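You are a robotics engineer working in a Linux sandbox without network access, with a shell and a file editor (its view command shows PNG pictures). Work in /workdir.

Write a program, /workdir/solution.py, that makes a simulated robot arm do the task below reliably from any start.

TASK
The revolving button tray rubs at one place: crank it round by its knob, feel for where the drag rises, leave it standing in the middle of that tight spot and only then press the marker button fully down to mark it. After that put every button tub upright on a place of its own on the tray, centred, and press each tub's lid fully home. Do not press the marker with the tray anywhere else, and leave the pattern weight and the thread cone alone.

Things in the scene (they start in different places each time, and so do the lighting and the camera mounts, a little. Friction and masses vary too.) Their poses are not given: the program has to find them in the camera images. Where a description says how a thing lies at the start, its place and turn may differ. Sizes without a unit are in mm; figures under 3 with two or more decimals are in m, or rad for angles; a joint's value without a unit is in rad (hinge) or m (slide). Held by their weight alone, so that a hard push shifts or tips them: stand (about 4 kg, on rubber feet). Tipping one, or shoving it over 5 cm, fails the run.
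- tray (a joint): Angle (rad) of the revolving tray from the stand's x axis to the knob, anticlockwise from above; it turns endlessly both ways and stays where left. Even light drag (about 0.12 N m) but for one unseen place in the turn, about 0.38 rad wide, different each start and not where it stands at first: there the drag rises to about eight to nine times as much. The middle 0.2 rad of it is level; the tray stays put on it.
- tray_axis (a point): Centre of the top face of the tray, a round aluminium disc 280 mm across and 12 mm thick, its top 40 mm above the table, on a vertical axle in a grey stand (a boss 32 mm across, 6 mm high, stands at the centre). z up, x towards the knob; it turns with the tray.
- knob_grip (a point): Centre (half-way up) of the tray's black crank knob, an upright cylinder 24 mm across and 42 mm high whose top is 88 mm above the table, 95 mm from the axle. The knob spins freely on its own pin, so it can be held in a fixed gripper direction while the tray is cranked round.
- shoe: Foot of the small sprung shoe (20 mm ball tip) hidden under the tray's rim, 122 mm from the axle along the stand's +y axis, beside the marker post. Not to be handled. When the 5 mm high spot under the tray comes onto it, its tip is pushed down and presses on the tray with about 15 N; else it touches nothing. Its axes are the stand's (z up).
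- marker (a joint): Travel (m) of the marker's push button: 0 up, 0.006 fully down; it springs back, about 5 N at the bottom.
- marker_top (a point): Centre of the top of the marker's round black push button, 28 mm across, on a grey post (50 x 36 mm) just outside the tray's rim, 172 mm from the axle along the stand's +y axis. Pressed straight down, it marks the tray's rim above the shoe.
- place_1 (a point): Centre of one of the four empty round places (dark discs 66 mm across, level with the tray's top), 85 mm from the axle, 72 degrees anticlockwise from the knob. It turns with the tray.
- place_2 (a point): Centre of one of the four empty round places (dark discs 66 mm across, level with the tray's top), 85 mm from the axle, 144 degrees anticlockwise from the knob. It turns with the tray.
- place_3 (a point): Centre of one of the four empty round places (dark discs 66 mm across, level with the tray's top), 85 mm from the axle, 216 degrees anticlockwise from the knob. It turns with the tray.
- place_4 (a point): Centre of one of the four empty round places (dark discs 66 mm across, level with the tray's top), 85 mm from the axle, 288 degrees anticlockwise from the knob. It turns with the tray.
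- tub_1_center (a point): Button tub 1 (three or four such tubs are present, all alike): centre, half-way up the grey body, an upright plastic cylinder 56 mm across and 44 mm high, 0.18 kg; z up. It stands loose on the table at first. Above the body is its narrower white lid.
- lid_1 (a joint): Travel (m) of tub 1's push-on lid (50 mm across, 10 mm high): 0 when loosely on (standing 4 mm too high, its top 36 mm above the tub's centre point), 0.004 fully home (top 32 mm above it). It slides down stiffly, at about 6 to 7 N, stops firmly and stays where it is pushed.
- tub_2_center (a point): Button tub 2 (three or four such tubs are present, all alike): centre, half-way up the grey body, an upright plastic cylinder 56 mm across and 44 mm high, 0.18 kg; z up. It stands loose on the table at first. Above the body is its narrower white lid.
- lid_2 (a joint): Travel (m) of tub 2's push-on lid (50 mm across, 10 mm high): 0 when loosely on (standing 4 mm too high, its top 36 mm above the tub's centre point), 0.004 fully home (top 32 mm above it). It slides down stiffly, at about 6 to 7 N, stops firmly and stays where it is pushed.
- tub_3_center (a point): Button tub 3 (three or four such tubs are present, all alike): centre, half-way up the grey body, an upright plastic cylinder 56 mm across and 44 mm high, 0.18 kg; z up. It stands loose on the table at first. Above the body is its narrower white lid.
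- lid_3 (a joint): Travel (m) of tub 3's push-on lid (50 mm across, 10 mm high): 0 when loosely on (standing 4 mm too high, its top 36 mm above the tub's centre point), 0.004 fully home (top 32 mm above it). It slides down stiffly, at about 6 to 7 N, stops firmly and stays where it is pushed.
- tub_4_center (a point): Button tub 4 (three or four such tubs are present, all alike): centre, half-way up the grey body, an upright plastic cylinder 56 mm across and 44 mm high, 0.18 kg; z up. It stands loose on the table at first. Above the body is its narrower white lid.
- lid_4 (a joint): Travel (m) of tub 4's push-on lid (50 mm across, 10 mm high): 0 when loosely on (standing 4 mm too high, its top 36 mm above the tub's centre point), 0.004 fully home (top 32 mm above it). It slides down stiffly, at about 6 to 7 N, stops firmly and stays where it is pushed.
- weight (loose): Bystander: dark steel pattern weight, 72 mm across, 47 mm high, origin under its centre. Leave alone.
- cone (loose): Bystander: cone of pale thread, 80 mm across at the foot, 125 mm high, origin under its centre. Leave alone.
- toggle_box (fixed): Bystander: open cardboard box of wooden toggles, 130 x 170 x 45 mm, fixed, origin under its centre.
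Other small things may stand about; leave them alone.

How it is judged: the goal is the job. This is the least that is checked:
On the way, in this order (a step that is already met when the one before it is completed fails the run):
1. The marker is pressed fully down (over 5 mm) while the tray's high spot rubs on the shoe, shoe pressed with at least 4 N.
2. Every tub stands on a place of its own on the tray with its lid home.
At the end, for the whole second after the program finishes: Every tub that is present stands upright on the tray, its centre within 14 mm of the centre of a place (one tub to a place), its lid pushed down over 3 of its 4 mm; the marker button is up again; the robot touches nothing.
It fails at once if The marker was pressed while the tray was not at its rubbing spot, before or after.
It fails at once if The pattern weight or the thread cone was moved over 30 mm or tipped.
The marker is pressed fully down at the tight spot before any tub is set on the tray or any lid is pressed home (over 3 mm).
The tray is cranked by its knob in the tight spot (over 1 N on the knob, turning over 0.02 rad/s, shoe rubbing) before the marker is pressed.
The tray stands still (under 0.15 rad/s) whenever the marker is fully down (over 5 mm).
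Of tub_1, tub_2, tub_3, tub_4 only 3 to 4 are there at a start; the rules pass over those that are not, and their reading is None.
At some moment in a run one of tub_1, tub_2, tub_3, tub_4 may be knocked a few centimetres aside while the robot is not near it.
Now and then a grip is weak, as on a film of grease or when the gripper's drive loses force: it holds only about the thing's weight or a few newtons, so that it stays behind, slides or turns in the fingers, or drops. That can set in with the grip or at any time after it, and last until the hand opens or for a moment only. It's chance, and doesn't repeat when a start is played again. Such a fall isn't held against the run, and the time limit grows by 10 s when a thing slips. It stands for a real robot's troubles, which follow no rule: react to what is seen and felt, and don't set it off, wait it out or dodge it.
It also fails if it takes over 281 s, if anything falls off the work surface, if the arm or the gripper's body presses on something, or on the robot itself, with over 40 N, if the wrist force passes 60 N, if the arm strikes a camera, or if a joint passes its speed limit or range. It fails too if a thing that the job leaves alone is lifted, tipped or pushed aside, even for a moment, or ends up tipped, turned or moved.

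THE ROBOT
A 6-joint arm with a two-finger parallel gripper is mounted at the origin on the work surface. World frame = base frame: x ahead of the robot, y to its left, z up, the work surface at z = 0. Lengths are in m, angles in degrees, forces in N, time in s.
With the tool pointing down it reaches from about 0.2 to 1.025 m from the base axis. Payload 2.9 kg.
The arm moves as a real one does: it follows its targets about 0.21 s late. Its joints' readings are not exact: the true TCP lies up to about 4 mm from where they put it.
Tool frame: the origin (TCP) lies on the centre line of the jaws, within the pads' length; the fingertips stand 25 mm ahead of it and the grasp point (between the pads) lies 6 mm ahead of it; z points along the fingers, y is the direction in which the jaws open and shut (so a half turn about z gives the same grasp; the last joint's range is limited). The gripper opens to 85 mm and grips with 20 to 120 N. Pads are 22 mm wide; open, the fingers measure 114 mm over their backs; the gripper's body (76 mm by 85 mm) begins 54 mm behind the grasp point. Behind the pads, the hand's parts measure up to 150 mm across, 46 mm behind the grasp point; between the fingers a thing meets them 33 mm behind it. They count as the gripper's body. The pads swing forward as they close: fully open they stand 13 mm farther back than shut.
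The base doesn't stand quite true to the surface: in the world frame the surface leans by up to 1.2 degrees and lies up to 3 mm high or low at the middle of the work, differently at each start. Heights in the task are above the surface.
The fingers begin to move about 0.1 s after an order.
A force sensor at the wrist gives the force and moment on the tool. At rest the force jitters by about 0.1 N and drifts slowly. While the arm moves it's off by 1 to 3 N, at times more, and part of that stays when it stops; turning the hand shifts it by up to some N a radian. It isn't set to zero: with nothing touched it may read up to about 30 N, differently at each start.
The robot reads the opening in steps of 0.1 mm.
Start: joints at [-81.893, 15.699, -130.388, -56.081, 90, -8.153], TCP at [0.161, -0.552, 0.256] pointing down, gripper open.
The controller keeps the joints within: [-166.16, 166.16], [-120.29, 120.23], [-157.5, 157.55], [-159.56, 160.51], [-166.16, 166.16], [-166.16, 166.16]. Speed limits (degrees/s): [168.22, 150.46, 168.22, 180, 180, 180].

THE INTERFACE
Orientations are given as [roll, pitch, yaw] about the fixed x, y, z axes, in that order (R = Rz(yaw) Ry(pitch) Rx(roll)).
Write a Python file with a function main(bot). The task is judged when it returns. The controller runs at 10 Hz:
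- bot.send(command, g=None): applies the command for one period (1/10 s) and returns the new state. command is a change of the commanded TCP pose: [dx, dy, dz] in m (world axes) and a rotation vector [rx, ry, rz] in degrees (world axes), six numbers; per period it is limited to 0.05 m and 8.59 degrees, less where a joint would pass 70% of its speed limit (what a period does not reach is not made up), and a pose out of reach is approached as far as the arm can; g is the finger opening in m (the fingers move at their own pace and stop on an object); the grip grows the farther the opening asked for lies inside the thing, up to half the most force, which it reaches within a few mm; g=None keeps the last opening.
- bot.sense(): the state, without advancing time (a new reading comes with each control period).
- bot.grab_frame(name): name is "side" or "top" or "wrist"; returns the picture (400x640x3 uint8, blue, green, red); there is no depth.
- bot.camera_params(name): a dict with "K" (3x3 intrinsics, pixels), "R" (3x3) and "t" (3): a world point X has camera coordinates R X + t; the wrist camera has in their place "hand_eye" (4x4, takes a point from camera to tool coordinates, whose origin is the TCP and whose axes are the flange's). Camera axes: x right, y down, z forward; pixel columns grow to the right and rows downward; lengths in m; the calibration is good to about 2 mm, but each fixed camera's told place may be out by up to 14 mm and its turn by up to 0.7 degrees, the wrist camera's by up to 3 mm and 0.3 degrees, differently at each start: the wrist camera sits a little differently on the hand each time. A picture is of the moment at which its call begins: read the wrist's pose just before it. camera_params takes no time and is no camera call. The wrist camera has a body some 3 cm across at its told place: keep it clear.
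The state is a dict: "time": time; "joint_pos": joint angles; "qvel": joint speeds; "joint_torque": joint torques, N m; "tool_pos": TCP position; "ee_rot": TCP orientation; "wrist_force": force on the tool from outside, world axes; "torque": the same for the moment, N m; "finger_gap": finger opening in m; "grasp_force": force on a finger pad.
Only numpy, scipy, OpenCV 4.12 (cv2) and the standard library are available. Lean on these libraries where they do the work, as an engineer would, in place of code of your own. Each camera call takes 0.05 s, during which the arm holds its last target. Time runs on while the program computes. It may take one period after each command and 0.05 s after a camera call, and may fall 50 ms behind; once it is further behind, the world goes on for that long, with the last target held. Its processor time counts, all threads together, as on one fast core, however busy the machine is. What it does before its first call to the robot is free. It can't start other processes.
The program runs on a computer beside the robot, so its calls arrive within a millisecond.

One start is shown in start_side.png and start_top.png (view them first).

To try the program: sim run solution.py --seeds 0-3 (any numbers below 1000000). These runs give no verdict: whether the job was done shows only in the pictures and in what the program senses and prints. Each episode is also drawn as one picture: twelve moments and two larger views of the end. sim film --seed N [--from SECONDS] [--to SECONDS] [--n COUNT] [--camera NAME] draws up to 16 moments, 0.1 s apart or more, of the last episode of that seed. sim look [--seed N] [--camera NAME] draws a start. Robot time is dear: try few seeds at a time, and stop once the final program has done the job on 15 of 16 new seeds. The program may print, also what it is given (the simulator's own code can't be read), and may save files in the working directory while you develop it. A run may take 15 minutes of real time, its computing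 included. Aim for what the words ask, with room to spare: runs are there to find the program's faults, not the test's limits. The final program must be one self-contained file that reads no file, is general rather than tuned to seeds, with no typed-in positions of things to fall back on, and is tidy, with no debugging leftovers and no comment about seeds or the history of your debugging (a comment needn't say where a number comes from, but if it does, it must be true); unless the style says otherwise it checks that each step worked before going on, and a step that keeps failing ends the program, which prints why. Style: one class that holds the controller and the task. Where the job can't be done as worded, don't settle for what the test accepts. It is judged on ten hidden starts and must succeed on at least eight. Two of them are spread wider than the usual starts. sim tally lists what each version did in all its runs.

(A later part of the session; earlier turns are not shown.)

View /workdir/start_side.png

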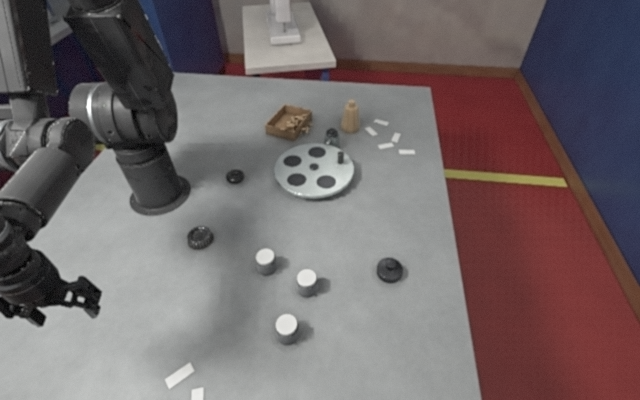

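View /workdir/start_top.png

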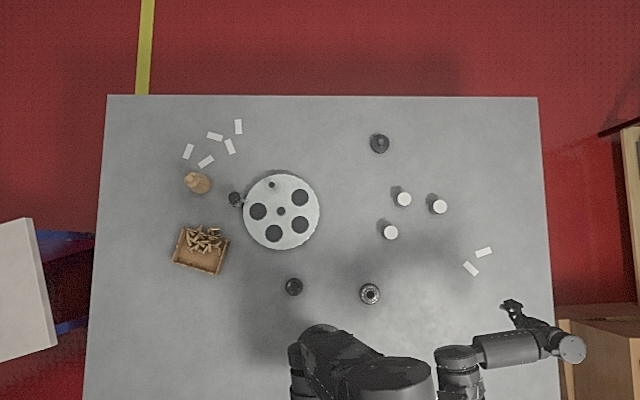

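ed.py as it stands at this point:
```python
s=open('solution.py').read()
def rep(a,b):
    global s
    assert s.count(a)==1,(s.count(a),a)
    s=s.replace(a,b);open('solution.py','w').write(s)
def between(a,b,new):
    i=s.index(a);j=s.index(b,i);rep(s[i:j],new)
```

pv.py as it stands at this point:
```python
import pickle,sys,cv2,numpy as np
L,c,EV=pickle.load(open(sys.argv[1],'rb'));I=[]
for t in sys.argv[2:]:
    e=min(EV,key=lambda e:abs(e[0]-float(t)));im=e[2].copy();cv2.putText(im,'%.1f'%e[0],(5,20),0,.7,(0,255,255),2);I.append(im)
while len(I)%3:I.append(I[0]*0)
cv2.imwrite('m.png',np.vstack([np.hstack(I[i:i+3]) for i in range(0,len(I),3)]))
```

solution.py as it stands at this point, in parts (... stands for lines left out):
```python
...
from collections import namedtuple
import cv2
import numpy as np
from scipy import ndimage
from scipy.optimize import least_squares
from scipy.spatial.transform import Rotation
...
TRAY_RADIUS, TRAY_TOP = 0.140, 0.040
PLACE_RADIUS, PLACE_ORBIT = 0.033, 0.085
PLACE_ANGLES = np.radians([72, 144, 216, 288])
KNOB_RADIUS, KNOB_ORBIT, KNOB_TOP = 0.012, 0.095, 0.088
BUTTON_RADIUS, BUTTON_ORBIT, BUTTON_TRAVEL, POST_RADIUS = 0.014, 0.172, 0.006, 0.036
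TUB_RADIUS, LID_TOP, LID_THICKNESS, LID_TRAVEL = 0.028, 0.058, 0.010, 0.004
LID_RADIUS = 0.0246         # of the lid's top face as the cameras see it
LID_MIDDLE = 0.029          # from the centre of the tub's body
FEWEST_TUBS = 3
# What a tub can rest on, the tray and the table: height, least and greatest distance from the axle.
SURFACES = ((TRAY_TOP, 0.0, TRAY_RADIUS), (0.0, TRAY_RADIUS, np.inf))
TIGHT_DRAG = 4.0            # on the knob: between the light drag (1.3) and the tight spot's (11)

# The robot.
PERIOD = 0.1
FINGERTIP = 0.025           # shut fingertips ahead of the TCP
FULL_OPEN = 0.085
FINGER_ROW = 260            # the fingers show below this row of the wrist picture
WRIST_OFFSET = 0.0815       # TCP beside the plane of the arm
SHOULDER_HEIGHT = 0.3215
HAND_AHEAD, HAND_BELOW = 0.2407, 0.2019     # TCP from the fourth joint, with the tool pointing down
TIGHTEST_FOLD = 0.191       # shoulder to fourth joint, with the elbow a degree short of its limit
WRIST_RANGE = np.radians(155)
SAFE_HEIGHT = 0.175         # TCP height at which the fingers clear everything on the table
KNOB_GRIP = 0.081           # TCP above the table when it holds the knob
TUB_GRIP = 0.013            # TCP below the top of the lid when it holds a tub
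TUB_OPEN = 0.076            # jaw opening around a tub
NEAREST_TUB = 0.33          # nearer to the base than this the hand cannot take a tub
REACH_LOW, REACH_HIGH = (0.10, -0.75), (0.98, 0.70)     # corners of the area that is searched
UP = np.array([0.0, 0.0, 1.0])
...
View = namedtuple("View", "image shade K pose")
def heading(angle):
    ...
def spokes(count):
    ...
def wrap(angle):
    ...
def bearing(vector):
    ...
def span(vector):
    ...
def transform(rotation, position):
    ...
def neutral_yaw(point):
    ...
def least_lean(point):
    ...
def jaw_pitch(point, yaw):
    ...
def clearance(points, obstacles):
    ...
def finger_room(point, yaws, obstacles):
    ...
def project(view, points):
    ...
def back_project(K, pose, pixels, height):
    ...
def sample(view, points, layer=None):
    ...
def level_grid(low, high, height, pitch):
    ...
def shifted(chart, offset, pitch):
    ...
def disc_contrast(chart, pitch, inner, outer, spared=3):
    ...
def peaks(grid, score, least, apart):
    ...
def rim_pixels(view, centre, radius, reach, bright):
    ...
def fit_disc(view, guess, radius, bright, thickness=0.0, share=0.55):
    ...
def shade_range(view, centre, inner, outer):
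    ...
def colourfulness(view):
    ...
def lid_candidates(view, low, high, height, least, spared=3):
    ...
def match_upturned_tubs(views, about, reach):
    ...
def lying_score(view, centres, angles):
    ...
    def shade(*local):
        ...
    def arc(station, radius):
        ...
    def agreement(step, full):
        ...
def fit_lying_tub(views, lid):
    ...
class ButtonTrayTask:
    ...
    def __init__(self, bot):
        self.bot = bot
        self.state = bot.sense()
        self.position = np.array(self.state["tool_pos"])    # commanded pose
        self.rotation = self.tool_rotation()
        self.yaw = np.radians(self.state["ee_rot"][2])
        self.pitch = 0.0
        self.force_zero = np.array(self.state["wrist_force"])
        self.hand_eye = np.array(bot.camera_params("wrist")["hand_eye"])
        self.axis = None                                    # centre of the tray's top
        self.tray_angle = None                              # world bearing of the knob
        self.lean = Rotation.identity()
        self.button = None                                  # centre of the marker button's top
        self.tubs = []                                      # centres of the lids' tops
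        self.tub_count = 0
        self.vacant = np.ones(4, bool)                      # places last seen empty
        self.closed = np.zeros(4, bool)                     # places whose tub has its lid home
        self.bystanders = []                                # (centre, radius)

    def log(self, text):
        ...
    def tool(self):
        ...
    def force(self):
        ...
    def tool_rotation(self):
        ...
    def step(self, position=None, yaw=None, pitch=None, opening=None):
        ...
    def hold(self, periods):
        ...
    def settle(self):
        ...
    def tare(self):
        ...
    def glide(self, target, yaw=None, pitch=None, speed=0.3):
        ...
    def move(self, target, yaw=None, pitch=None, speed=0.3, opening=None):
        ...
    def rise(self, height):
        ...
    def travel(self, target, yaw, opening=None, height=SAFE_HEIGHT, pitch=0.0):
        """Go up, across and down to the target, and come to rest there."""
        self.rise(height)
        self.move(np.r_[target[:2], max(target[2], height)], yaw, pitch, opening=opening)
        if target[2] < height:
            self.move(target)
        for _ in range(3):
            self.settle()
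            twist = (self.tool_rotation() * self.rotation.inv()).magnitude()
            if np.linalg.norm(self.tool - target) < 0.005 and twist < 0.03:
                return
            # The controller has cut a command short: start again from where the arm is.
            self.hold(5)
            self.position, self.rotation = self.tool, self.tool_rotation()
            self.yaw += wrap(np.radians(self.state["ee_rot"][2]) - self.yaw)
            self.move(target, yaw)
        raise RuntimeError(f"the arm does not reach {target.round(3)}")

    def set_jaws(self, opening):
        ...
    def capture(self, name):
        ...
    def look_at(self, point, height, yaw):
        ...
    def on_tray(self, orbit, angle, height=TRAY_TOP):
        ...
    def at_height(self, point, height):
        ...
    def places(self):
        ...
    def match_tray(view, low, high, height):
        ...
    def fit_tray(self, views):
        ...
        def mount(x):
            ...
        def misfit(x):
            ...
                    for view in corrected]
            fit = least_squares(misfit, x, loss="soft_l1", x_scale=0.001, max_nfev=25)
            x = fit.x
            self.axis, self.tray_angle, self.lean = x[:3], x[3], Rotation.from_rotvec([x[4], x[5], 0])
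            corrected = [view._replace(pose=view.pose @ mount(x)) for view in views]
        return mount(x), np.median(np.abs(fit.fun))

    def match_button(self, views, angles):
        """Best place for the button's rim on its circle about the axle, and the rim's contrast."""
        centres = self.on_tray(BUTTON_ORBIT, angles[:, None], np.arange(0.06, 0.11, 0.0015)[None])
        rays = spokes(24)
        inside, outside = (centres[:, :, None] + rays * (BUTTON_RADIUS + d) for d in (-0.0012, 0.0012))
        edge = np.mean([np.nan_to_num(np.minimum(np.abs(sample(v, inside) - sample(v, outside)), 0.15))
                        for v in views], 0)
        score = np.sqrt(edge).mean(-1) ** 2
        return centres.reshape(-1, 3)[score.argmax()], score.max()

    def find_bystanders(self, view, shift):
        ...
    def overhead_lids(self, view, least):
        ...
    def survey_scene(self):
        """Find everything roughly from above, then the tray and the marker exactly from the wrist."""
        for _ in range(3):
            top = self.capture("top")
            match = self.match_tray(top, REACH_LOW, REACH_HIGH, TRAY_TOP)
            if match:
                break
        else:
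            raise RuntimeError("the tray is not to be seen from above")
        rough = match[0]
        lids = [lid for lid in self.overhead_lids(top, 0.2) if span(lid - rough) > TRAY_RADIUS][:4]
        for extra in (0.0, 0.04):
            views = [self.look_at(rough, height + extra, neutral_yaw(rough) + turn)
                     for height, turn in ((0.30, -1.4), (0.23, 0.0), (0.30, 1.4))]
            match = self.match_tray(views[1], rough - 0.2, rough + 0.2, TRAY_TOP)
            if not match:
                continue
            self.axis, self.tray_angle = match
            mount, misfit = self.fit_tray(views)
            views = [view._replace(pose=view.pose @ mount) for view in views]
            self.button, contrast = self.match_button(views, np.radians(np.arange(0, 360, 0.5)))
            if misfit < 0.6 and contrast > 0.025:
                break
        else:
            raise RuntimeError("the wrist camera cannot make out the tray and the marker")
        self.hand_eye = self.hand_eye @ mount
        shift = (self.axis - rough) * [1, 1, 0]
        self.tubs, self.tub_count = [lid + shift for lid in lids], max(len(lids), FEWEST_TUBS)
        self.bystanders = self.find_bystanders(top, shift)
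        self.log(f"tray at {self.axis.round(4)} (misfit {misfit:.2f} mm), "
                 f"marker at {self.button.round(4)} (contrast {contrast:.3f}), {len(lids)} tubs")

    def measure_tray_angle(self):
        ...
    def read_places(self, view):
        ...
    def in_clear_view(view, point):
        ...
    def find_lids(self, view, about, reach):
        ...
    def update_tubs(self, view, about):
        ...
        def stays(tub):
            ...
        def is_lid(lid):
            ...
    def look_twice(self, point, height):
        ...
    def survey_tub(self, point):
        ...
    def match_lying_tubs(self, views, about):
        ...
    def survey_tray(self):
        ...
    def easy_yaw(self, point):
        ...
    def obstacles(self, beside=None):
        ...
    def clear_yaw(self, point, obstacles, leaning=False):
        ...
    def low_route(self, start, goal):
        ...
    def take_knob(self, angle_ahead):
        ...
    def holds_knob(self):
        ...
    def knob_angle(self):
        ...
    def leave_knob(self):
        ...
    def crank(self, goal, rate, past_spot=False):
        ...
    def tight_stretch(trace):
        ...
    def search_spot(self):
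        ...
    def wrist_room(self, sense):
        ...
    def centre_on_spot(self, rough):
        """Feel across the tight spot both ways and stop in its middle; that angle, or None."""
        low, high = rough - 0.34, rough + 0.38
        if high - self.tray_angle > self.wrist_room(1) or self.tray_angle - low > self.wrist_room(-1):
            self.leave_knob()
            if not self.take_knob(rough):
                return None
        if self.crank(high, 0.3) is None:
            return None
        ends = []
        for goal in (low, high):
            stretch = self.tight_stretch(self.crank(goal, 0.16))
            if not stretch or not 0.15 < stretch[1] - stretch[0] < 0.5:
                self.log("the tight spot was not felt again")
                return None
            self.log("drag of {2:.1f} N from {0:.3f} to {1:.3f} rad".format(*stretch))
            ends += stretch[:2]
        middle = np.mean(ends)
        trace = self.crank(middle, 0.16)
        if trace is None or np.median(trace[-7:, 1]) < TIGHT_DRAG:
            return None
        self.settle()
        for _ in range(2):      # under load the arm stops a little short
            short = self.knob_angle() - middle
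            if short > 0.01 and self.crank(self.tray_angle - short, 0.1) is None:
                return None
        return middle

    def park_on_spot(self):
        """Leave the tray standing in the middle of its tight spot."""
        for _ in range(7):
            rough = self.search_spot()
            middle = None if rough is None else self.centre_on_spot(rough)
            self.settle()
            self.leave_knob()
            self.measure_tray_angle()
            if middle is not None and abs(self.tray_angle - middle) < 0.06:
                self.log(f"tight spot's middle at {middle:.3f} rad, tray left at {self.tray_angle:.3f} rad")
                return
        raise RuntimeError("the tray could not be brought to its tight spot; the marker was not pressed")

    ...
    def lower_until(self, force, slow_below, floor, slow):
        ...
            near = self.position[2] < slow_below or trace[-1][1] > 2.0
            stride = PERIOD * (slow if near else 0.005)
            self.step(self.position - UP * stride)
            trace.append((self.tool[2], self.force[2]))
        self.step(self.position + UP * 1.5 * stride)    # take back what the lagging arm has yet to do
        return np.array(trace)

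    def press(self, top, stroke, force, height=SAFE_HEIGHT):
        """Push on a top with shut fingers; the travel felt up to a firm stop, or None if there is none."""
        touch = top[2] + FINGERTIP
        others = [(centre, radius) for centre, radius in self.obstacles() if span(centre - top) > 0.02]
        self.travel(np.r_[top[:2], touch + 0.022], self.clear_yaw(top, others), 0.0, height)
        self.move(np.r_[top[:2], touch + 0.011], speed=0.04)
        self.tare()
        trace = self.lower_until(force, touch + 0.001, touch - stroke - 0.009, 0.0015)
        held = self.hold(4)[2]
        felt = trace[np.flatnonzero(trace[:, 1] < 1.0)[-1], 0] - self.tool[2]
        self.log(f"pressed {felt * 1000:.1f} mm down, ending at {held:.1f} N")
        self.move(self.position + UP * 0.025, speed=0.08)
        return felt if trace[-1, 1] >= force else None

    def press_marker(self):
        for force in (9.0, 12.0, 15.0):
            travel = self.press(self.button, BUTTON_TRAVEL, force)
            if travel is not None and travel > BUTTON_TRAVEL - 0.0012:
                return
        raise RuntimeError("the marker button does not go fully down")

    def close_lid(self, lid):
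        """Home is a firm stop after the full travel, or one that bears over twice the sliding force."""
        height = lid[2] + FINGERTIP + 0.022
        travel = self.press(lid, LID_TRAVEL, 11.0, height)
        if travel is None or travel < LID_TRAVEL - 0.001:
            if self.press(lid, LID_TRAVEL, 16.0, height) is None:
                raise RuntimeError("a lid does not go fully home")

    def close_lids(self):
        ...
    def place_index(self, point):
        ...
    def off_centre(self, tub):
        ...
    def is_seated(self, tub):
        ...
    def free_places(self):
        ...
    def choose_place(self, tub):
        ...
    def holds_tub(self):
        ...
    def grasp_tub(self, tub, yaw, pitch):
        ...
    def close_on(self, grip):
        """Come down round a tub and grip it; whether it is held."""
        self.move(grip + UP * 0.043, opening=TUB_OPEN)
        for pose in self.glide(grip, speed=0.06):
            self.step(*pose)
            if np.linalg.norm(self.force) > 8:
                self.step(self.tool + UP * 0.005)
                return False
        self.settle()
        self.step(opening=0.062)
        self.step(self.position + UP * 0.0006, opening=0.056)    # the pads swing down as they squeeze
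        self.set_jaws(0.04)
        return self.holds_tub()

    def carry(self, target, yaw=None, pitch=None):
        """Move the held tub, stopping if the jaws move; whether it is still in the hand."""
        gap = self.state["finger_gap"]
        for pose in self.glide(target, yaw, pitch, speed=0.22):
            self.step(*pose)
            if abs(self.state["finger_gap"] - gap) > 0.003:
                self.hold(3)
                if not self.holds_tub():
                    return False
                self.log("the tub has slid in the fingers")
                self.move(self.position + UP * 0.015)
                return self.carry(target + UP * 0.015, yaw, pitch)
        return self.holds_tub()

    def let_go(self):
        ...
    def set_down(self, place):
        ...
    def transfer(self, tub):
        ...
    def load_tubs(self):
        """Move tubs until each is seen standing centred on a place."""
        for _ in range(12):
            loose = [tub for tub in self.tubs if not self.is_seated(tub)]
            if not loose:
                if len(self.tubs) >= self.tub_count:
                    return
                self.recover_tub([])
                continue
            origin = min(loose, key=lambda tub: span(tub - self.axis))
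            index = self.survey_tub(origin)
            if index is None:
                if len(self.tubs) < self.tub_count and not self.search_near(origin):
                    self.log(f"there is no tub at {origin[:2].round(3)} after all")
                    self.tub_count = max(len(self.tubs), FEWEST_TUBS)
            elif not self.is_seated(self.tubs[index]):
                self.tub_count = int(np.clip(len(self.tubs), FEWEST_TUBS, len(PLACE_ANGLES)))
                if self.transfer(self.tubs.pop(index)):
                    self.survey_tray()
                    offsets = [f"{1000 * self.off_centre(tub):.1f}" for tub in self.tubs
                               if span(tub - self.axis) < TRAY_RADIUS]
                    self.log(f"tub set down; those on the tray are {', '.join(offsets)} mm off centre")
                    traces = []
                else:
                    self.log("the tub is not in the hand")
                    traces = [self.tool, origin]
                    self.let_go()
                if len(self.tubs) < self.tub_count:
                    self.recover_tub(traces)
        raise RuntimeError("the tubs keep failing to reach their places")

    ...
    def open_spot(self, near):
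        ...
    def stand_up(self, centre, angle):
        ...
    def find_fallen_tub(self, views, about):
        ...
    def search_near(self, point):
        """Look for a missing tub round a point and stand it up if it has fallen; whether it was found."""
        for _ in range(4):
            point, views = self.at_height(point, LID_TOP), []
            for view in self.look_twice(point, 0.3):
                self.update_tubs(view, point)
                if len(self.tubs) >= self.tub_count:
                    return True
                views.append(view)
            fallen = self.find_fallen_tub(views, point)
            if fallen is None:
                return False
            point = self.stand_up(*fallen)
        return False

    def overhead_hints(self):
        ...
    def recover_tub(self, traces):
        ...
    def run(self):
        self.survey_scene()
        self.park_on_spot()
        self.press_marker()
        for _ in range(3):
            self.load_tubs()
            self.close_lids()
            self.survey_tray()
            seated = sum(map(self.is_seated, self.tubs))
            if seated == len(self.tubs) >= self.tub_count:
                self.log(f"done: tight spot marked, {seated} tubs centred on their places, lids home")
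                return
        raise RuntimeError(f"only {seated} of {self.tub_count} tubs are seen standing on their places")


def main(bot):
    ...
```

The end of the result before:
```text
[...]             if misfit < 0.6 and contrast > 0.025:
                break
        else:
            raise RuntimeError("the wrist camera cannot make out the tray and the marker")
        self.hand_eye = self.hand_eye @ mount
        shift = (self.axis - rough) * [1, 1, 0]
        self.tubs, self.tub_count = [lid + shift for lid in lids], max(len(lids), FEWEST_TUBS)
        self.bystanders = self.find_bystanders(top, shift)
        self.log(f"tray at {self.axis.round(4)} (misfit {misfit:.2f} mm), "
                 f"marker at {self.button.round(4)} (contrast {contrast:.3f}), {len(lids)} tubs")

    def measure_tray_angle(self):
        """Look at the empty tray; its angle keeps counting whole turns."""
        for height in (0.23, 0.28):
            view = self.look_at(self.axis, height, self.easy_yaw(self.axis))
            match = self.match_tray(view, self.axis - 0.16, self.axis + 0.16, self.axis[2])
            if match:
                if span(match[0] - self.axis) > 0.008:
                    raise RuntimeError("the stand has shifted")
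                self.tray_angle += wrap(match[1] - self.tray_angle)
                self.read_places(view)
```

```bash
cd /workdir; python3 - <<'E'
import pickle,glob,numpy as np
from scipy import ndimage
np.set_printoptions(precision=1,suppress=True,linewidth=220)
for f in 'r_7222 r_34402 r_2353 r_26259 r_613 r_12237 r_20857 r_25689 r_14631 r_38511'.split():
    L=pickle.load(open(f'd/{f}.pk','rb'))[0];F=np.linalg.norm(L[:,7:10],axis=1)
    lab,n=ndimage.label(F>21);o=[]
    for k in range(1,n+1):
        i=np.flatnonzero(lab==k);i=i[F[i].argmax()];o.append('%.0fN z%.0f g%.0f'%(F[i],L[i,6]*1e3,L[i,10]*1e3))
    dz=np.r_[0,np.diff(L[:,3])];lab,n=ndimage.label((L[:,10]<.003)&((abs(dz+.0005)<1e-8)|(abs(dz+.00015)<1e-8)));m=[]
    for k in range(1,n+1):
        S=L[lab==k];m.append((S[0,6]-S[S[:,9]<1][-1,6])*1e3)
    print(f,o,'free approach',np.array(m),'j3',L[:,14].min().round(1),'j6',abs(L[:,17]).max().round(1))
E
```

```text
r_7222 ['36N z50 g54', '33N z53 g54', '34N z52 g54'] free approach [11.5 12.7 13.1 13.5] j3 -154.6 j6 117.8
r_34402 ['26N z46 g55', '32N z46 g55', '33N z48 g55'] free approach [2.4 8.2 8.6 9.2] j3 -152.2 j6 138.7
r_2353 ['25N z44 g54', '26N z41 g54', '24N z41 g54', '23N z36 g54'] free approach [ 8.6 10.8 10.6 11.6] j3 -150.8 j6 155.8
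r_26259 ['32N z46 g54', '22N z41 g54', '28N z45 g54', '30N z46 g54', '26N z45 g54', '23N z119 g0'] free approach [ 9.3 13.  15.1 11.5 11.5] j3 -152.9 j6 153.0
r_613 ['33N z42 g55', '31N z43 g55', '33N z40 g55', '28N z39 g55'] free approach [ 9.6  9.9  9.5 10.1] j3 -155.9 j6 154.4
r_12237 ['27N z44 g54', '34N z40 g54', '26N z46 g54', '27N z44 g54', '27N z42 g54'] free approach [ 9.4  8.9  9.1 10.1] j3 -151.0 j6 156.6
r_20857 ['26N z49 g54', '23N z49 g54', '28N z44 g54', '25N z48 g54', '25N z50 g54', '23N z49 g54'] free approach [10.5 12.7 12.3 11.8] j3 -154.8 j6 160.9
r_25689 ['24N z45 g54', '23N z88 g54', '21N z44 g54', '22N z119 g0'] free approach [13.5 12.2 12.1 13.9 16.5] j3 -150.7 j6 117.3
r_14631 ['25N z48 g54'] free approach [ 7.8  8.8 10.1  9.6 10. ] j3 -150.5 j6 140.1
r_38511 ['24N z48 g54'] free approach [ 4.3 11.4 12.2 12.5] j3 -156.4 j6 108.9
```

```bash
cd /workdir; python3 - <<'E'
import ed
from ed import rep,between
between("        self.step(self.position + UP * 0.0006","        self.set_jaws(0.04)",'''        for opening in (0.057, 0.0555, 0.055, 0.054):       # rise with it: the pads swing down as they squeeze
            self.step(self.position + UP * 0.0005, opening=opening)
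''')
between("        for _ in range(7):\n            rough","            self.settle()\n            self.leave_knob()",'''        rough = None
        for _ in range(8):
            if rough is None:
                rough = self.search_spot()
                middle = None if rough is None else self.centre_on_spot(rough)
            else:       # one more try at the spot already felt, before searching afresh
                middle = self.centre_on_spot(rough) if self.take_knob(rough) else None
                rough = None
''')
between("    def press(self","        touch = top[2]",'''    def press(self, top, doubt, force, height=SAFE_HEIGHT):
        """Push with shut fingers on a top, feeling for it within the doubt about its height.

        Returns the travel felt up to a firm stop, or None if there is no such stop.
        """
''')
rep("touch + 0.022]","touch + doubt + 0.01]");rep("touch + 0.011]","touch + doubt]");rep("touch - stroke - 0.009","touch - doubt - 0.004")
rep("self.press(self.button, BUTTON_TRAVEL, force)","self.press(self.button, 0.018, force)")
rep("self.press(lid, LID_TRAVEL, 11.0","self.press(lid, 0.01, 11.0");rep("self.press(lid, LID_TRAVEL, 16.0","self.press(lid, 0.01, 16.0")
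rep("contrast > 0.025","contrast > 0.045")
rep("def match_button(self, views, angles):","def match_button(self, views):")
rep("        centres = self.on_tray(BUTTON_ORBIT,","        angles = np.radians(np.arange(0, 360, 0.5))\n        centres = self.on_tray(BUTTON_ORBIT,")
rep("self.match_button(views, np.radians(np.arange(0, 360, 0.5)))","self.match_button(views)")
rep("self.lean = Rotation.identity()","self.slope = Rotation.identity()                    # of the table and the tray")
ed.s=ed.s.replace("self.lean","self.slope");rep("FEWEST_TUBS = 3","FEWEST_TUBS = 3")
E
time sim run solution.py --seeds 100-107 | grep -v -E 'drawn|printed'
```

```text
seed 100: ran (153.8 s, 0.75 s of it while the program computed)
  peaks (forces smoothed over 0.04 s; joint_speed as a share of its limit): {'wrist_N': 49.69, 'joint_speed': 0.48}
    [  9.2 s] tray at [0.5006 0.1417 0.0395] (misfit 0.14 mm), marker at [0.5641 0.3016 0.0848] (contrast 0.084), 3 tubs
    [ 35.6 s] drag of 7.4 N from 2.284 to 2.586 rad
    [ 40.3 s] drag of 7.5 N from 2.246 to 2.533 rad
    [ 45.7 s] tight spot's middle at 2.412 rad, tray left at 2.394 rad
    [ 56.8 s] pressed 6.3 mm down, ending at 12.7 N
    [ 81.1 s] tub set down; those on the tray are 1.8 mm off centre
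    [102.0 s] tub set down; those on the tray are 0.5, 1.8 mm off centre
    [124.9 s] tub set down; those on the tray are 0.5, 2.0, 1.9 mm off centre
    [133.1 s] pressed 4.0 mm down, ending at 16.5 N
    [141.4 s] pressed 3.7 mm down, ending at 13.3 N
    [149.7 s] pressed 4.0 mm down, ending at 13.3 N
    [152.4 s] done: tight spot marked, 3 tubs centred on their places, lids home
seed 101: ran (173.08 s, 0.88 s of it while the program computed)
  peaks (forces smoothed over 0.04 s; joint_speed as a share of its limit): {'wrist_N': 56.93, 'joint_speed': 0.44}
    [  9.0 s] tray at [0.5152 0.1033 0.0364] (misfit 0.18 mm), marker at [0.4919 0.274  0.0805] (contrast 0.086), 4 tubs
    [ 26.2 s] drag of 7.5 N from 1.500 to 1.797 rad
    [ 31.1 s] drag of 8.4 N from 1.460 to 1.763 rad
    [ 37.5 s] tight spot's middle at 1.630 rad, tray left at 1.621 rad
    [ 48.7 s] pressed 6.6 mm down, ending at 12.3 N
    [ 71.3 s] tub set down; those on the tray are 1.6 mm off centre
    [ 92.3 s] tub set down; those on the tray are 0.5, 1.6 mm off centre
    [112.2 s] tub set down; those on the tray are 0.6, 0.1, 1.9 mm off centre
    [134.6 s] tub set down; those on the tray are 1.6, 1.9, 0.7, 0.7 mm off centre
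    [143.1 s] pressed 3.8 mm down, ending at 15.6 N
    [151.5 s] pressed 3.4 mm down, ending at 14.8 N
    [160.5 s] pressed 3.3 mm down, ending at 13.6 N
    [169.0 s] pressed 3.7 mm down, ending at 13.6 N
    [171.7 s] done: tight spot marked, 4 tubs centred on their places, lids home
seed 102: ran (178.01 s, 1.11 s of it while the program computed)
  peaks (forces smoothed over 0.04 s; joint_speed as a share of its limit): {'wrist_N': 53.68, 'joint_speed': 0.47}
    [  9.1 s] tray at [0.5975 0.0126 0.0349] (misfit 0.15 mm), marker at [0.6229 0.1821 0.0856] (contrast 0.091), 4 tubs
    [ 39.2 s] drag of 8.8 N from 3.020 to 3.320 rad
    [ 43.9 s] drag of 7.6 N from 2.978 to 3.294 rad
    [ 49.6 s] tight spot's middle at 3.153 rad, tray left at 3.149 rad
    [ 60.0 s] pressed 6.4 mm down, ending at 9.9 N
    [ 82.4 s] tub set down; those on the tray are 0.6 mm off centre
    [102.6 s] tub set down; those on the tray are 1.1, 0.4 mm off centre
    [124.0 s] tub set down; those on the tray are 1.2, 0.6, 0.2 mm off centre
    [144.4 s] tub set down; those on the tray are 1.5, 0.5, 0.2, 0.6 mm off centre
    [151.5 s] pressed 3.9 mm down, ending at 15.5 N
    [158.5 s] pressed 4.2 mm down, ending at 14.5 N
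    [166.2 s] pressed 4.4 mm down, ending at 14.8 N
    [174.3 s] pressed 4.4 mm down, ending at 14.8 N
    [176.6 s] done: tight spot marked, 4 tubs centred on their places, lids home
seed 103: ran (180.57 s, 1.12 s of it while the program computed)
  peaks (forces smoothed over 0.04 s; joint_speed as a share of its limit): {'wrist_N': 52.91, 'joint_speed': 0.46}
    [  8.5 s] tray at [ 0.5758 -0.0657  0.0365] (misfit 0.20 mm), marker at [0.5138 0.0947 0.0837] (contrast 0.119), 4 tubs
    [ 34.7 s] drag of 8.9 N from 4.924 to 5.216 rad
    [ 39.4 s] drag of 8.9 N from 4.890 to 5.174 rad
    [ 44.7 s] tight spot's middle at 5.051 rad, tray left at 5.046 rad
    [ 56.1 s] pressed 6.4 mm down, ending at 14.7 N
    [ 77.4 s] tub set down; those on the tray are 1.7 mm off centre
    [ 98.1 s] tub set down; those on the tray are 1.4, 1.8 mm off centre
    [118.9 s] tub set down; those on the tray are 0.3, 1.6, 1.3 mm off centre
    [123.9 s] the tub is not in the hand
    [125.1 s] looking for a missing tub
    [130.4 s] the tub is not in the hand
    [131.6 s] looking for a missing tub
    [136.8 s] the tub is not in the hand
    [138.1 s] looking for a missing tub
    [143.3 s] the tub is not in the hand
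    [144.6 s] looking for a missing tub
    [150.1 s] the tub is not in the hand
    [151.3 s] looking for a missing tub
    [156.6 s] the tub is not in the hand
    [157.8 s] looking for a missing tub
    [162.9 s] the tub is not in the hand
    [164.2 s] looking for a missing tub
    [169.3 s] the tub is not in the hand
    [170.6 s] looking for a missing tub
    [176.0 s] the tub is not in the hand
    [177.2 s] looking for a missing tub
    [178.9 s] stopped: the tubs keep failing to reach their places
seed 104: ran (141.27 s, 0.72 s of it while the program computed)
  peaks (forces smoothed over 0.04 s; joint_speed as a share of its limit): {'wrist_N': 55.48, 'joint_speed': 0.45}
    [  8.8 s] tray at [ 0.63   -0.0127  0.0385] (misfit 0.16 mm), marker at [0.6806 0.1512 0.087 ] (contrast 0.075), 3 tubs
    [ 27.9 s] drag of 8.6 N from 1.744 to 2.039 rad
    [ 32.7 s] drag of 7.6 N from 1.709 to 2.011 rad
    [ 38.2 s] tight spot's middle at 1.876 rad, tray left at 1.862 rad
    [ 50.3 s] pressed 6.3 mm down, ending at 12.3 N
    [ 70.2 s] tub set down; those on the tray are 0.3 mm off centre
    [ 93.6 s] tub set down; those on the tray are 1.2, 1.1 mm off centre
    [112.0 s] tub set down; those on the tray are 0.2, 1.1, 1.5 mm off centre
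    [120.2 s] pressed 4.0 mm down, ending at 14.3 N
    [128.6 s] pressed 3.7 mm down, ending at 15.2 N
    [137.3 s] pressed 3.6 mm down, ending at 14.4 N
    [139.9 s] done: tight spot marked, 3 tubs centred on their places, lids home
seed 105: ran (123.72 s, 0.62 s of it while the program computed)
  peaks (forces smoothed over 0.04 s; joint_speed as a share of its limit): {'wrist_N': 11.7, 'joint_speed': 0.47}
    [  9.5 s] tray at [0.5327 0.1998 0.0427] (misfit 0.16 mm), marker at [0.4633 0.3568 0.1101] (contrast 0.093), 3 tubs
    [ 44.3 s] drag of 8.5 N from 4.205 to 4.506 rad
    [ 49.0 s] drag of 7.3 N from 4.172 to 4.474 rad
    [ 54.7 s] tight spot's middle at 4.339 rad, tray left at 4.340 rad
    [ 77.0 s] pressed 0.2 mm down, ending at -0.1 N
    [ 99.0 s] pressed 0.2 mm down, ending at -0.4 N
    [121.0 s] pressed 0.2 mm down, ending at 0.1 N
    [121.5 s] stopped: the marker button does not go fully down
seed 106: ran (45.81 s, 0.56 s of it while the program computed)
  peaks (forces smoothed over 0.04 s; joint_speed as a share of its limit): {'wrist_N': 14.57, 'joint_speed': 0.46}
    [  9.1 s] tray at [0.6213 0.0242 0.0411] (misfit 0.16 mm), marker at [0.6222 0.1954 0.0908] (contrast 0.078), 3 tubs
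    [ 34.6 s] drag of 8.4 N from 4.428 to 4.726 rad
    [ 39.3 s] drag of 11.0 N from 4.402 to 4.882 rad
    [ 44.2 s] stopped: the stand has shifted
seed 107: ran (191.85 s, 1.15 s of it while the program computed)
  peaks (forces smoothed over 0.04 s; joint_speed as a share of its limit): {'wrist_N': 52.1, 'joint_speed': 0.48}
    [  8.8 s] tray at [0.4946 0.1066 0.0379] (misfit 0.22 mm), marker at [0.4518 0.2732 0.0833] (contrast 0.098), 4 tubs
    [ 44.4 s] drag of 7.7 N from 4.912 to 5.197 rad
    [ 49.1 s] drag of 8.7 N from 4.868 to 5.169 rad
    [ 55.1 s] tight spot's middle at 5.037 rad, tray left at 5.075 rad
    [ 65.5 s] pressed 6.6 mm down, ending at 12.6 N
    [ 86.3 s] tub set down; those on the tray are 2.3 mm off centre
    [107.7 s] tub set down; those on the tray are 2.1, 2.1 mm off centre
    [129.5 s] tub set down; those on the tray are 2.1, 0.9, 1.9 mm off centre
    [157.0 s] tub set down; those on the tray are 1.4, 1.6, 0.9, 0.7 mm off centre
    [164.5 s] pressed 4.5 mm down, ending at 14.7 N
    [172.1 s] pressed 4.4 mm down, ending at 14.0 N
    [180.1 s] pressed 3.7 mm down, ending at 14.1 N
    [187.4 s] pressed 3.7 mm down, ending at 13.6 N
    [190.4 s] done: tight spot marked, 4 tubs centred on their places, lids home
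8 run

real	9m1.304s
user	0m0.050s
sys	0m0.020s
```

```bash
cd /workdir; sim film --seed 106 --from 35 --to 44.2 --n 16 --camera wrist; cp pics/film_*_106.png f106.png
python3 - <<'E'
s=open('solution.py').read()
i=s.index("        self.step(opening=0.062)");j=s.index("        return self.holds_tub()",i)
s=s[:i]+'''        self.k=getattr(self,'k',-1)+1;k=self.k%4;self.log(f'VARIANT {k}')
        if k==0:
            self.step(opening=.062)
            for o in (.057,.0555,.055,.054):self.step(self.position+UP*.0005,opening=o)
            self.set_jaws(.04)
        if k==1:
            self.move(self.position+UP*.003);self.settle()
            self.set_jaws(.04)
        if k>=2:
            self.step(opening=.062);self.set_jaws(.0553)
            for i in range(5):self.step(self.position+UP*.001)
            self.set_jaws(.04)
'''+s[j:]
s=s.replace("for _ in range(12):","for _ in range(4):").replace("(9.0, 12.0, 15.0)","(9.0,)").replace("            self.close_lids()\n","")
open('ta.py','w').write(s+open('dbg_tail.py').read())
E
sim run ta.py --seeds 103,105,106 | grep -v -E 'low_route|drawn'
```

View /workdir/pics/part_4_106.png

```text
picture: /workdir/pics/part_4_106.png
seed 103: ran (129.08 s, 0.83 s of it while the program computed)
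  peaks (forces smoothed over 0.04 s; joint_speed as a share of its limit): {'wrist_N': 50.96, 'joint_speed': 0.46}
  printed:
    [  8.5 s] tray at [ 0.5758 -0.0657  0.0365] (misfit 0.20 mm), marker at [0.5138 0.0947 0.0837] (contrast 0.119), 4 tubs
    [ 16.5 s]    take_knob  -> True gap 0.0240 gf 1.0
    [ 29.4 s]    search_spot  -> 5.031763330851648 gap 0.0240 gf 1.9
    [ 34.5 s] drag of 8.8 N from 4.924 to 5.216 rad
    [ 39.2 s] drag of 9.5 N from 4.891 to 5.173 rad
    [ 44.5 s] tight spot's middle at 5.051 rad, tray left at 5.041 rad
    [ 55.9 s] pressed 6.4 mm down, ending at 14.6 N
    [ 63.5 s] VARIANT 0
    [ 64.4 s]    grasp_tub (array([ 0.6538, -0.2551,  0.0542]), np.float64(1.396582493770518), np.float64(-0.0)) -> True gap 0.0545 gf 54.7
    [ 78.3 s] tub set down; those on the tray are 2.4 mm off centre
    [ 84.2 s] VARIANT 1
    [ 85.5 s]    grasp_tub (array([ 0.5572, -0.3017,  0.0534]), np.float64(1.3993729735600358), np.float64(-0.0)) -> True gap 0.0540 gf 63.2
    [ 98.6 s] tub set down; those on the tray are 1.6, 2.6 mm off centre
    [105.1 s] VARIANT 2
    [106.5 s]    grasp_tub (array([ 0.3674, -0.2583,  0.0522]), np.float64(0.25198760012560595), np.float64(0.0)) -> True gap 0.0542 gf 63.2
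    [119.7 s] tub set down; those on the tray are 0.3, 1.7, 2.1 mm off centre
    [124.5 s]    grasp_tub (array([ 0.5218, -0.3983,  0.0527]), np.float64(-0.14810048868012504), np.float64(0.0)) -> False gap 0.0850 gf 0.0
    [124.5 s] the tub is not in the hand
    [125.7 s] looking for a missing tub
    [127.4 s] stopped: the tubs keep failing to reach their places
    d/r_27743.pk
seed 105: ran (79.67 s, 0.57 s of it while the program computed)
  peaks (forces smoothed over 0.04 s; joint_speed as a share of its limit): {'wrist_N': 11.59, 'joint_speed': 0.47}
  printed:
    [  9.5 s] tray at [0.5327 0.1998 0.0427] (misfit 0.15 mm), marker at [0.4634 0.3568 0.11  ] (contrast 0.095), 3 tubs
    [ 15.7 s]    take_knob  -> True gap 0.0240 gf 0.3
    [ 24.1 s]    search_spot  -> None gap 0.0240 gf 0.7
    [ 33.6 s]    take_knob  -> True gap 0.0240 gf 0.2
    [ 39.1 s]    search_spot  -> 4.304124901457438 gap 0.0240 gf 0.7
    [ 44.2 s] drag of 8.3 N from 4.205 to 4.506 rad
    [ 48.9 s] drag of 8.0 N from 4.173 to 4.456 rad
    [ 54.6 s] tight spot's middle at 4.335 rad, tray left at 4.336 rad
    [ 77.0 s] pressed 0.2 mm down, ending at -0.1 N
    [ 77.5 s] stopped: the marker button does not go fully down
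    d/r_36198.pk
seed 106: ran (121.82 s, 0.68 s of it while the program computed)
  peaks (forces smoothed over 0.04 s; joint_speed as a share of its limit): {'wrist_N': 51.02, 'joint_speed': 0.46}
  printed:
    [  9.1 s] tray at [0.6213 0.0242 0.0411] (misfit 0.16 mm), marker at [0.6193 0.1956 0.0818] (contrast 0.082), 3 tubs
    [ 17.4 s]    take_knob  -> True gap 0.0240 gf 0.6
    [ 29.5 s]    search_spot  -> 4.5377685307488225 gap 0.0240 gf 2.5
    [ 34.6 s] drag of 8.4 N from 4.427 to 4.725 rad
    [ 39.3 s] drag of 9.4 N from 4.402 to 4.679 rad
    [ 44.6 s] tight spot's middle at 4.558 rad, tray left at 4.551 rad
    [ 53.4 s] pressed 6.5 mm down, ending at 12.4 N
    [ 61.5 s] VARIANT 0
    [ 62.4 s]    grasp_tub (array([ 0.6321, -0.2886,  0.0543]), np.float64(1.4088904741348838), np.float64(-0.0)) -> True gap 0.0545 gf 54.7
    [ 76.2 s] tub set down; those on the tray are 0.6 mm off centre
    [ 84.6 s] VARIANT 1
    [ 85.8 s]    grasp_tub (array([ 0.4667, -0.2774,  0.0525]), np.float64(-0.6171681210992592), np.float64(0.0)) -> True gap 0.0540 gf 62.3
    [ 98.4 s] tub set down; those on the tray are 0.7, 1.1 mm off centre
    [104.9 s] VARIANT 2
    [106.3 s]    grasp_tub (array([ 0.5111, -0.3422,  0.052 ]), np.float64(1.3016879940944848), np.float64(-0.0)) -> True gap 0.0542 gf 63.2
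    [119.9 s] tub set down; those on the tray are 0.7, 1.3, 3.9 mm off centre
    [120.4 s] done: tight spot marked, 3 tubs centred on their places, lids home
    d/r_25615.pk
3 run
```

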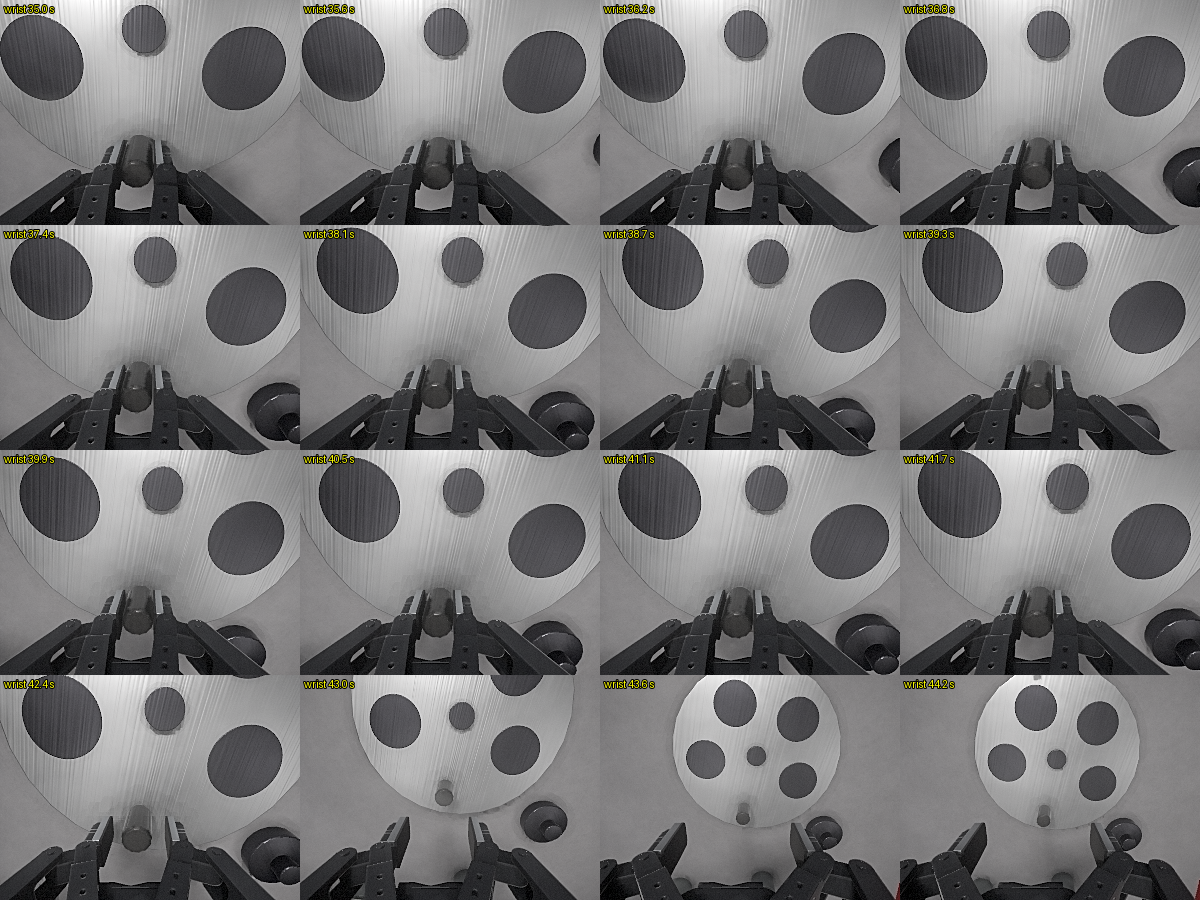

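```bash
cd /workdir; python3 pv.py d/r_36198.pk 4.5 7 9.4; cp m.png m1.png; python3 pv.py d/r_27743.pk 122.5 124.5 127.4; python3 - <<'E'
import pickle,glob,numpy as np,cv2
cv2.imwrite('m.png',np.vstack([cv2.imread(f) for f in ('m1.png','m.png')]))
np.set_printoptions(precision=1,suppress=True,linewidth=250)
for f,ts in (('r_27743',(63.5,84.2,105.1)),('r_25615',(61.5,84.6,104.9))):
    L=pickle.load(open(f'd/{f}.pk','rb'))[0]
    for t in ts:
        S=L[(L[:,0]>t)&(L[:,0]<t+1.9)];print(f,t);print(np.array([(S[:,3]-S[0,3])*1e3,(S[:,6]-S[0,3])*1e3,S[:,9],S[:,10]*1e3,S[:,11]]))
L,c,_=pickle.load(open('d/r_25615.pk','rb'));S=L[(L[:,0]>35.3)&(L[:,0]<38.3)];d=S[:,4:7]-c;a=np.arctan2(d[:,1],d[:,0])
print(np.array([-S[:,7]*np.sin(a)+S[:,8]*np.cos(a),S[:,7]*np.cos(a)+S[:,8]*np.sin(a),S[:,9],S[:,6]*1e3,S[:,11]]))
E
```

View /workdir/m.png

```text
r_27743 63.5
[[  0.    0.5   1.    1.5   2.    2.    2.    2.    2.    5.3  14.7  29.4  47.9  68.5  89.  107.5 122.2 131.7 134.9]
 [  0.9   0.8   0.8   0.9   0.9   1.    1.1   1.1   1.1   1.1   1.2   2.9  12.7  30.2  49.7  69.7  89.4 106.7 120. ]
 [  0.1  -0.1   1.3   9.9  18.9  33.8  45.4  45.3  45.3  45.1  28.4  -2.4  -2.5  -2.2  -1.8  -1.7  -1.2  -0.8  -0.3]
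 [ 76.   63.3  57.1  55.7  55.4  54.8  54.5  54.5  54.5  54.5  54.4  54.2  54.2  54.2  54.2  54.2  54.2  54.2  54.2]
 [  0.    0.    1.    8.9  19.1  41.2  54.7  54.7  54.7  54.7  57.3  63.3  63.3  63.3  63.3  63.3  63.3  63.3  63.3]]
r_27743 84.2
[[ 0.   1.5  1.5  1.5  1.5  1.5  1.5  1.5  1.5  1.5  1.5  1.5  1.5  4.8 14.3 29.  47.7 68.3 88.9]
 [-0.6 -0.6 -0.6 -0.6 -1.1 -0.8  0.7  1.8  2.2  2.3  2.3  2.7  2.9  2.9  3.3  7.1 16.7 31.7 50. ]
 [ 0.2  0.4  0.3  0.1 -0.   0.   0.2  0.2  0.1  0.1  0.  21.5 -1.6  0.8 -2.1 -2.5 -1.7 -2.5 -2. ]
 [76.  76.  76.  76.  76.  76.  76.  76.  76.  76.  63.2 54.2 54.  54.  54.  54.  54.  54.  54. ]
 [ 0.   0.   0.   0.   0.   0.   0.   0.   0.   0.   0.  58.8 63.2 63.2 63.3 63.3 63.3 63.3 63.3]]
r_27743 105.1
[[ 0.   0.   0.   0.   0.   1.   2.   3.   4.   5.   5.   5.   5.   5.   9.5 22.  38.9 55.9 68.3]
 [ 0.9  0.8  0.8  0.8  0.8  0.8  0.8  0.8  0.8  0.8  1.1  2.6  4.4  5.2  5.4  6.4 11.9 23.4 39. ]
 [-0.1 -0.3  7.5  9.7  9.6  9.7  9.7  9.8  9.7  8.3 -1.8 -1.9 -1.6 -1.4 -1.5 -2.  -3.3 -2.1 -2.5]
 [76.  63.3 55.6 55.6 55.6 55.6 55.6 55.6 55.6 55.6 55.6 54.2 54.2 54.2 54.2 54.2 54.2 54.2 54.2]
 [ 0.   0.  12.4 12.6 12.6 12.6 12.6 12.6 12.6 12.6 12.8 63.2 63.2 63.2 63.2 63.3 63.3 63.3 63.3]]
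r_25615 61.5
[[ 0.   0.   0.5  1.   1.5  2.   2.   2.   2.   2.   7.  20.6 39.2 57.9 71.5 76.5 76.5 76.5 76.5]
 [ 0.9  0.9  0.8  0.8  0.9  0.9  1.   1.1  1.1  1.1  1.1  1.4  5.1 19.4 38.9 56.7 69.2 74.8 75.4]
 [ 0.2  0.2  0.   0.1  9.9 19.  33.6 45.7 45.6 45.5 45.6 -0.4 -3.  -2.3 -2.3 -2.1 -1.1 -0.7 -2.1]
 [76.  76.  63.3 57.1 55.7 55.4 54.8 54.5 54.5 54.5 54.5 54.2 54.2 54.2 54.2 54.2 54.2 54.2 54.2]
 [ 0.   0.   0.   0.   8.8 18.8 40.6 54.7 54.7 54.7 54.7 63.1 63.3 63.3 63.3 63.3 63.3 63.3 63.3]]
r_25615 84.6
[[ 0.   1.5  1.5  1.5  1.5  1.5  1.5  1.5  1.5  1.5  1.5  1.5  6.4 19.9 38.4 56.8 70.3 75.3 75.3]
 [-0.6 -0.6 -0.6 -0.7 -1.   0.3  1.6  2.1  2.2  2.2  2.6  2.8  2.8  3.4  9.1 21.8 39.  56.4 69.5]
 [ 0.2  0.2  0.2  0.4 -0.1  0.3  0.1  0.1  0.1  0.2 29.4  3.8  6.5 -2.9 -3.8 -3.1 -3.2 -1.5 -2.1]
 [76.  76.  76.  76.  76.  76.  76.  76.  76.  63.2 54.2 54.  54.  54.  54.  54.  54.  54.  54. ]
 [ 0.   0.   0.   0.   0.   0.   0.   0.   0.   0.  57.2 62.3 62.3 63.3 63.3 63.3 63.3 63.3 63.3]]
r_25615 104.9
[[ 0.   0.   0.   0.   0.   0.   1.   2.   3.   4.   5.   5.   5.   5.   5.   9.7 22.7 40.4 58.1]
 [ 0.9  0.9  0.8  0.9  0.9  0.9  0.9  0.9  0.9  0.9  0.9  0.8  1.3  1.3  1.6  3.5  6.6 13.3 25.7]
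 [ 0.3  0.3  0.   9.7  8.1  8.1  8.1  8.1  8.1  8.2  8.2 14.9  5.5  3.5 -1.7 -1.8 -2.6 -1.8 -2.5]
 [76.  76.  63.3 55.6 55.6 55.6 55.6 55.6 55.6 55.6 55.6 55.6 54.2 54.2 54.2 54.2 54.2 54.2 54.2]
 [ 0.   0.   0.  12.5 12.8 12.8 12.8 12.8 12.8 12.8 12.8 13.3 61.9 62.6 63.2 63.3 63.3 63.3 63.3]]
[[ -1.9  -2.   -1.9  -1.9  -2.1  -1.6  -1.8  -2.   -1.8  -5.   -9.3 -12.   -9.2  -9.8  -9.3 -10.4  -9.4  -9.3 -10.6 -10.1  -9.6  -9.5 -10.4  -9.5  -9.3  -9.9  -8.2  -5.1  -3.   -1.9]
 [  7.7   7.4   7.    7.    6.5   6.8   6.3   6.1   5.7   4.2  -0.3   1.6   2.4   1.7   1.7   1.3   1.6   0.5   0.3   0.3   0.5   0.2   1.    0.9   0.6   0.8   0.2  -0.7  -1.1   0.8]
 [  2.4   1.2  -0.4  -1.8  -3.4  -4.1  -4.9  -5.3  -6.   -6.6  -7.1  -6.8  -8.   -7.5  -7.6  -6.7  -6.8  -7.4  -6.6  -7.6  -7.1  -7.2  -8.   -6.6  -6.   -5.8  -5.5  -3.9  -3.6  -3.8]
 [ 74.7  74.7  74.8  74.8  74.9  74.9  75.1  75.2  75.3  75.4  75.6  75.7  75.8  76.1  76.4  76.6  76.8  77.1  77.4  77.7  78.   78.3  78.6  78.9  79.3  79.6  80.1  80.7  81.4  82.3]
 [  5.9   5.9   5.9   5.9   5.8   5.9   5.9   6.    6.    5.8   5.5   5.8   5.4   5.3   5.2   5.2   5.1   4.9   5.    4.9   4.8   4.6   4.8   4.5   4.6   4.4   3.8   3.2   2.8   2.2]]
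```

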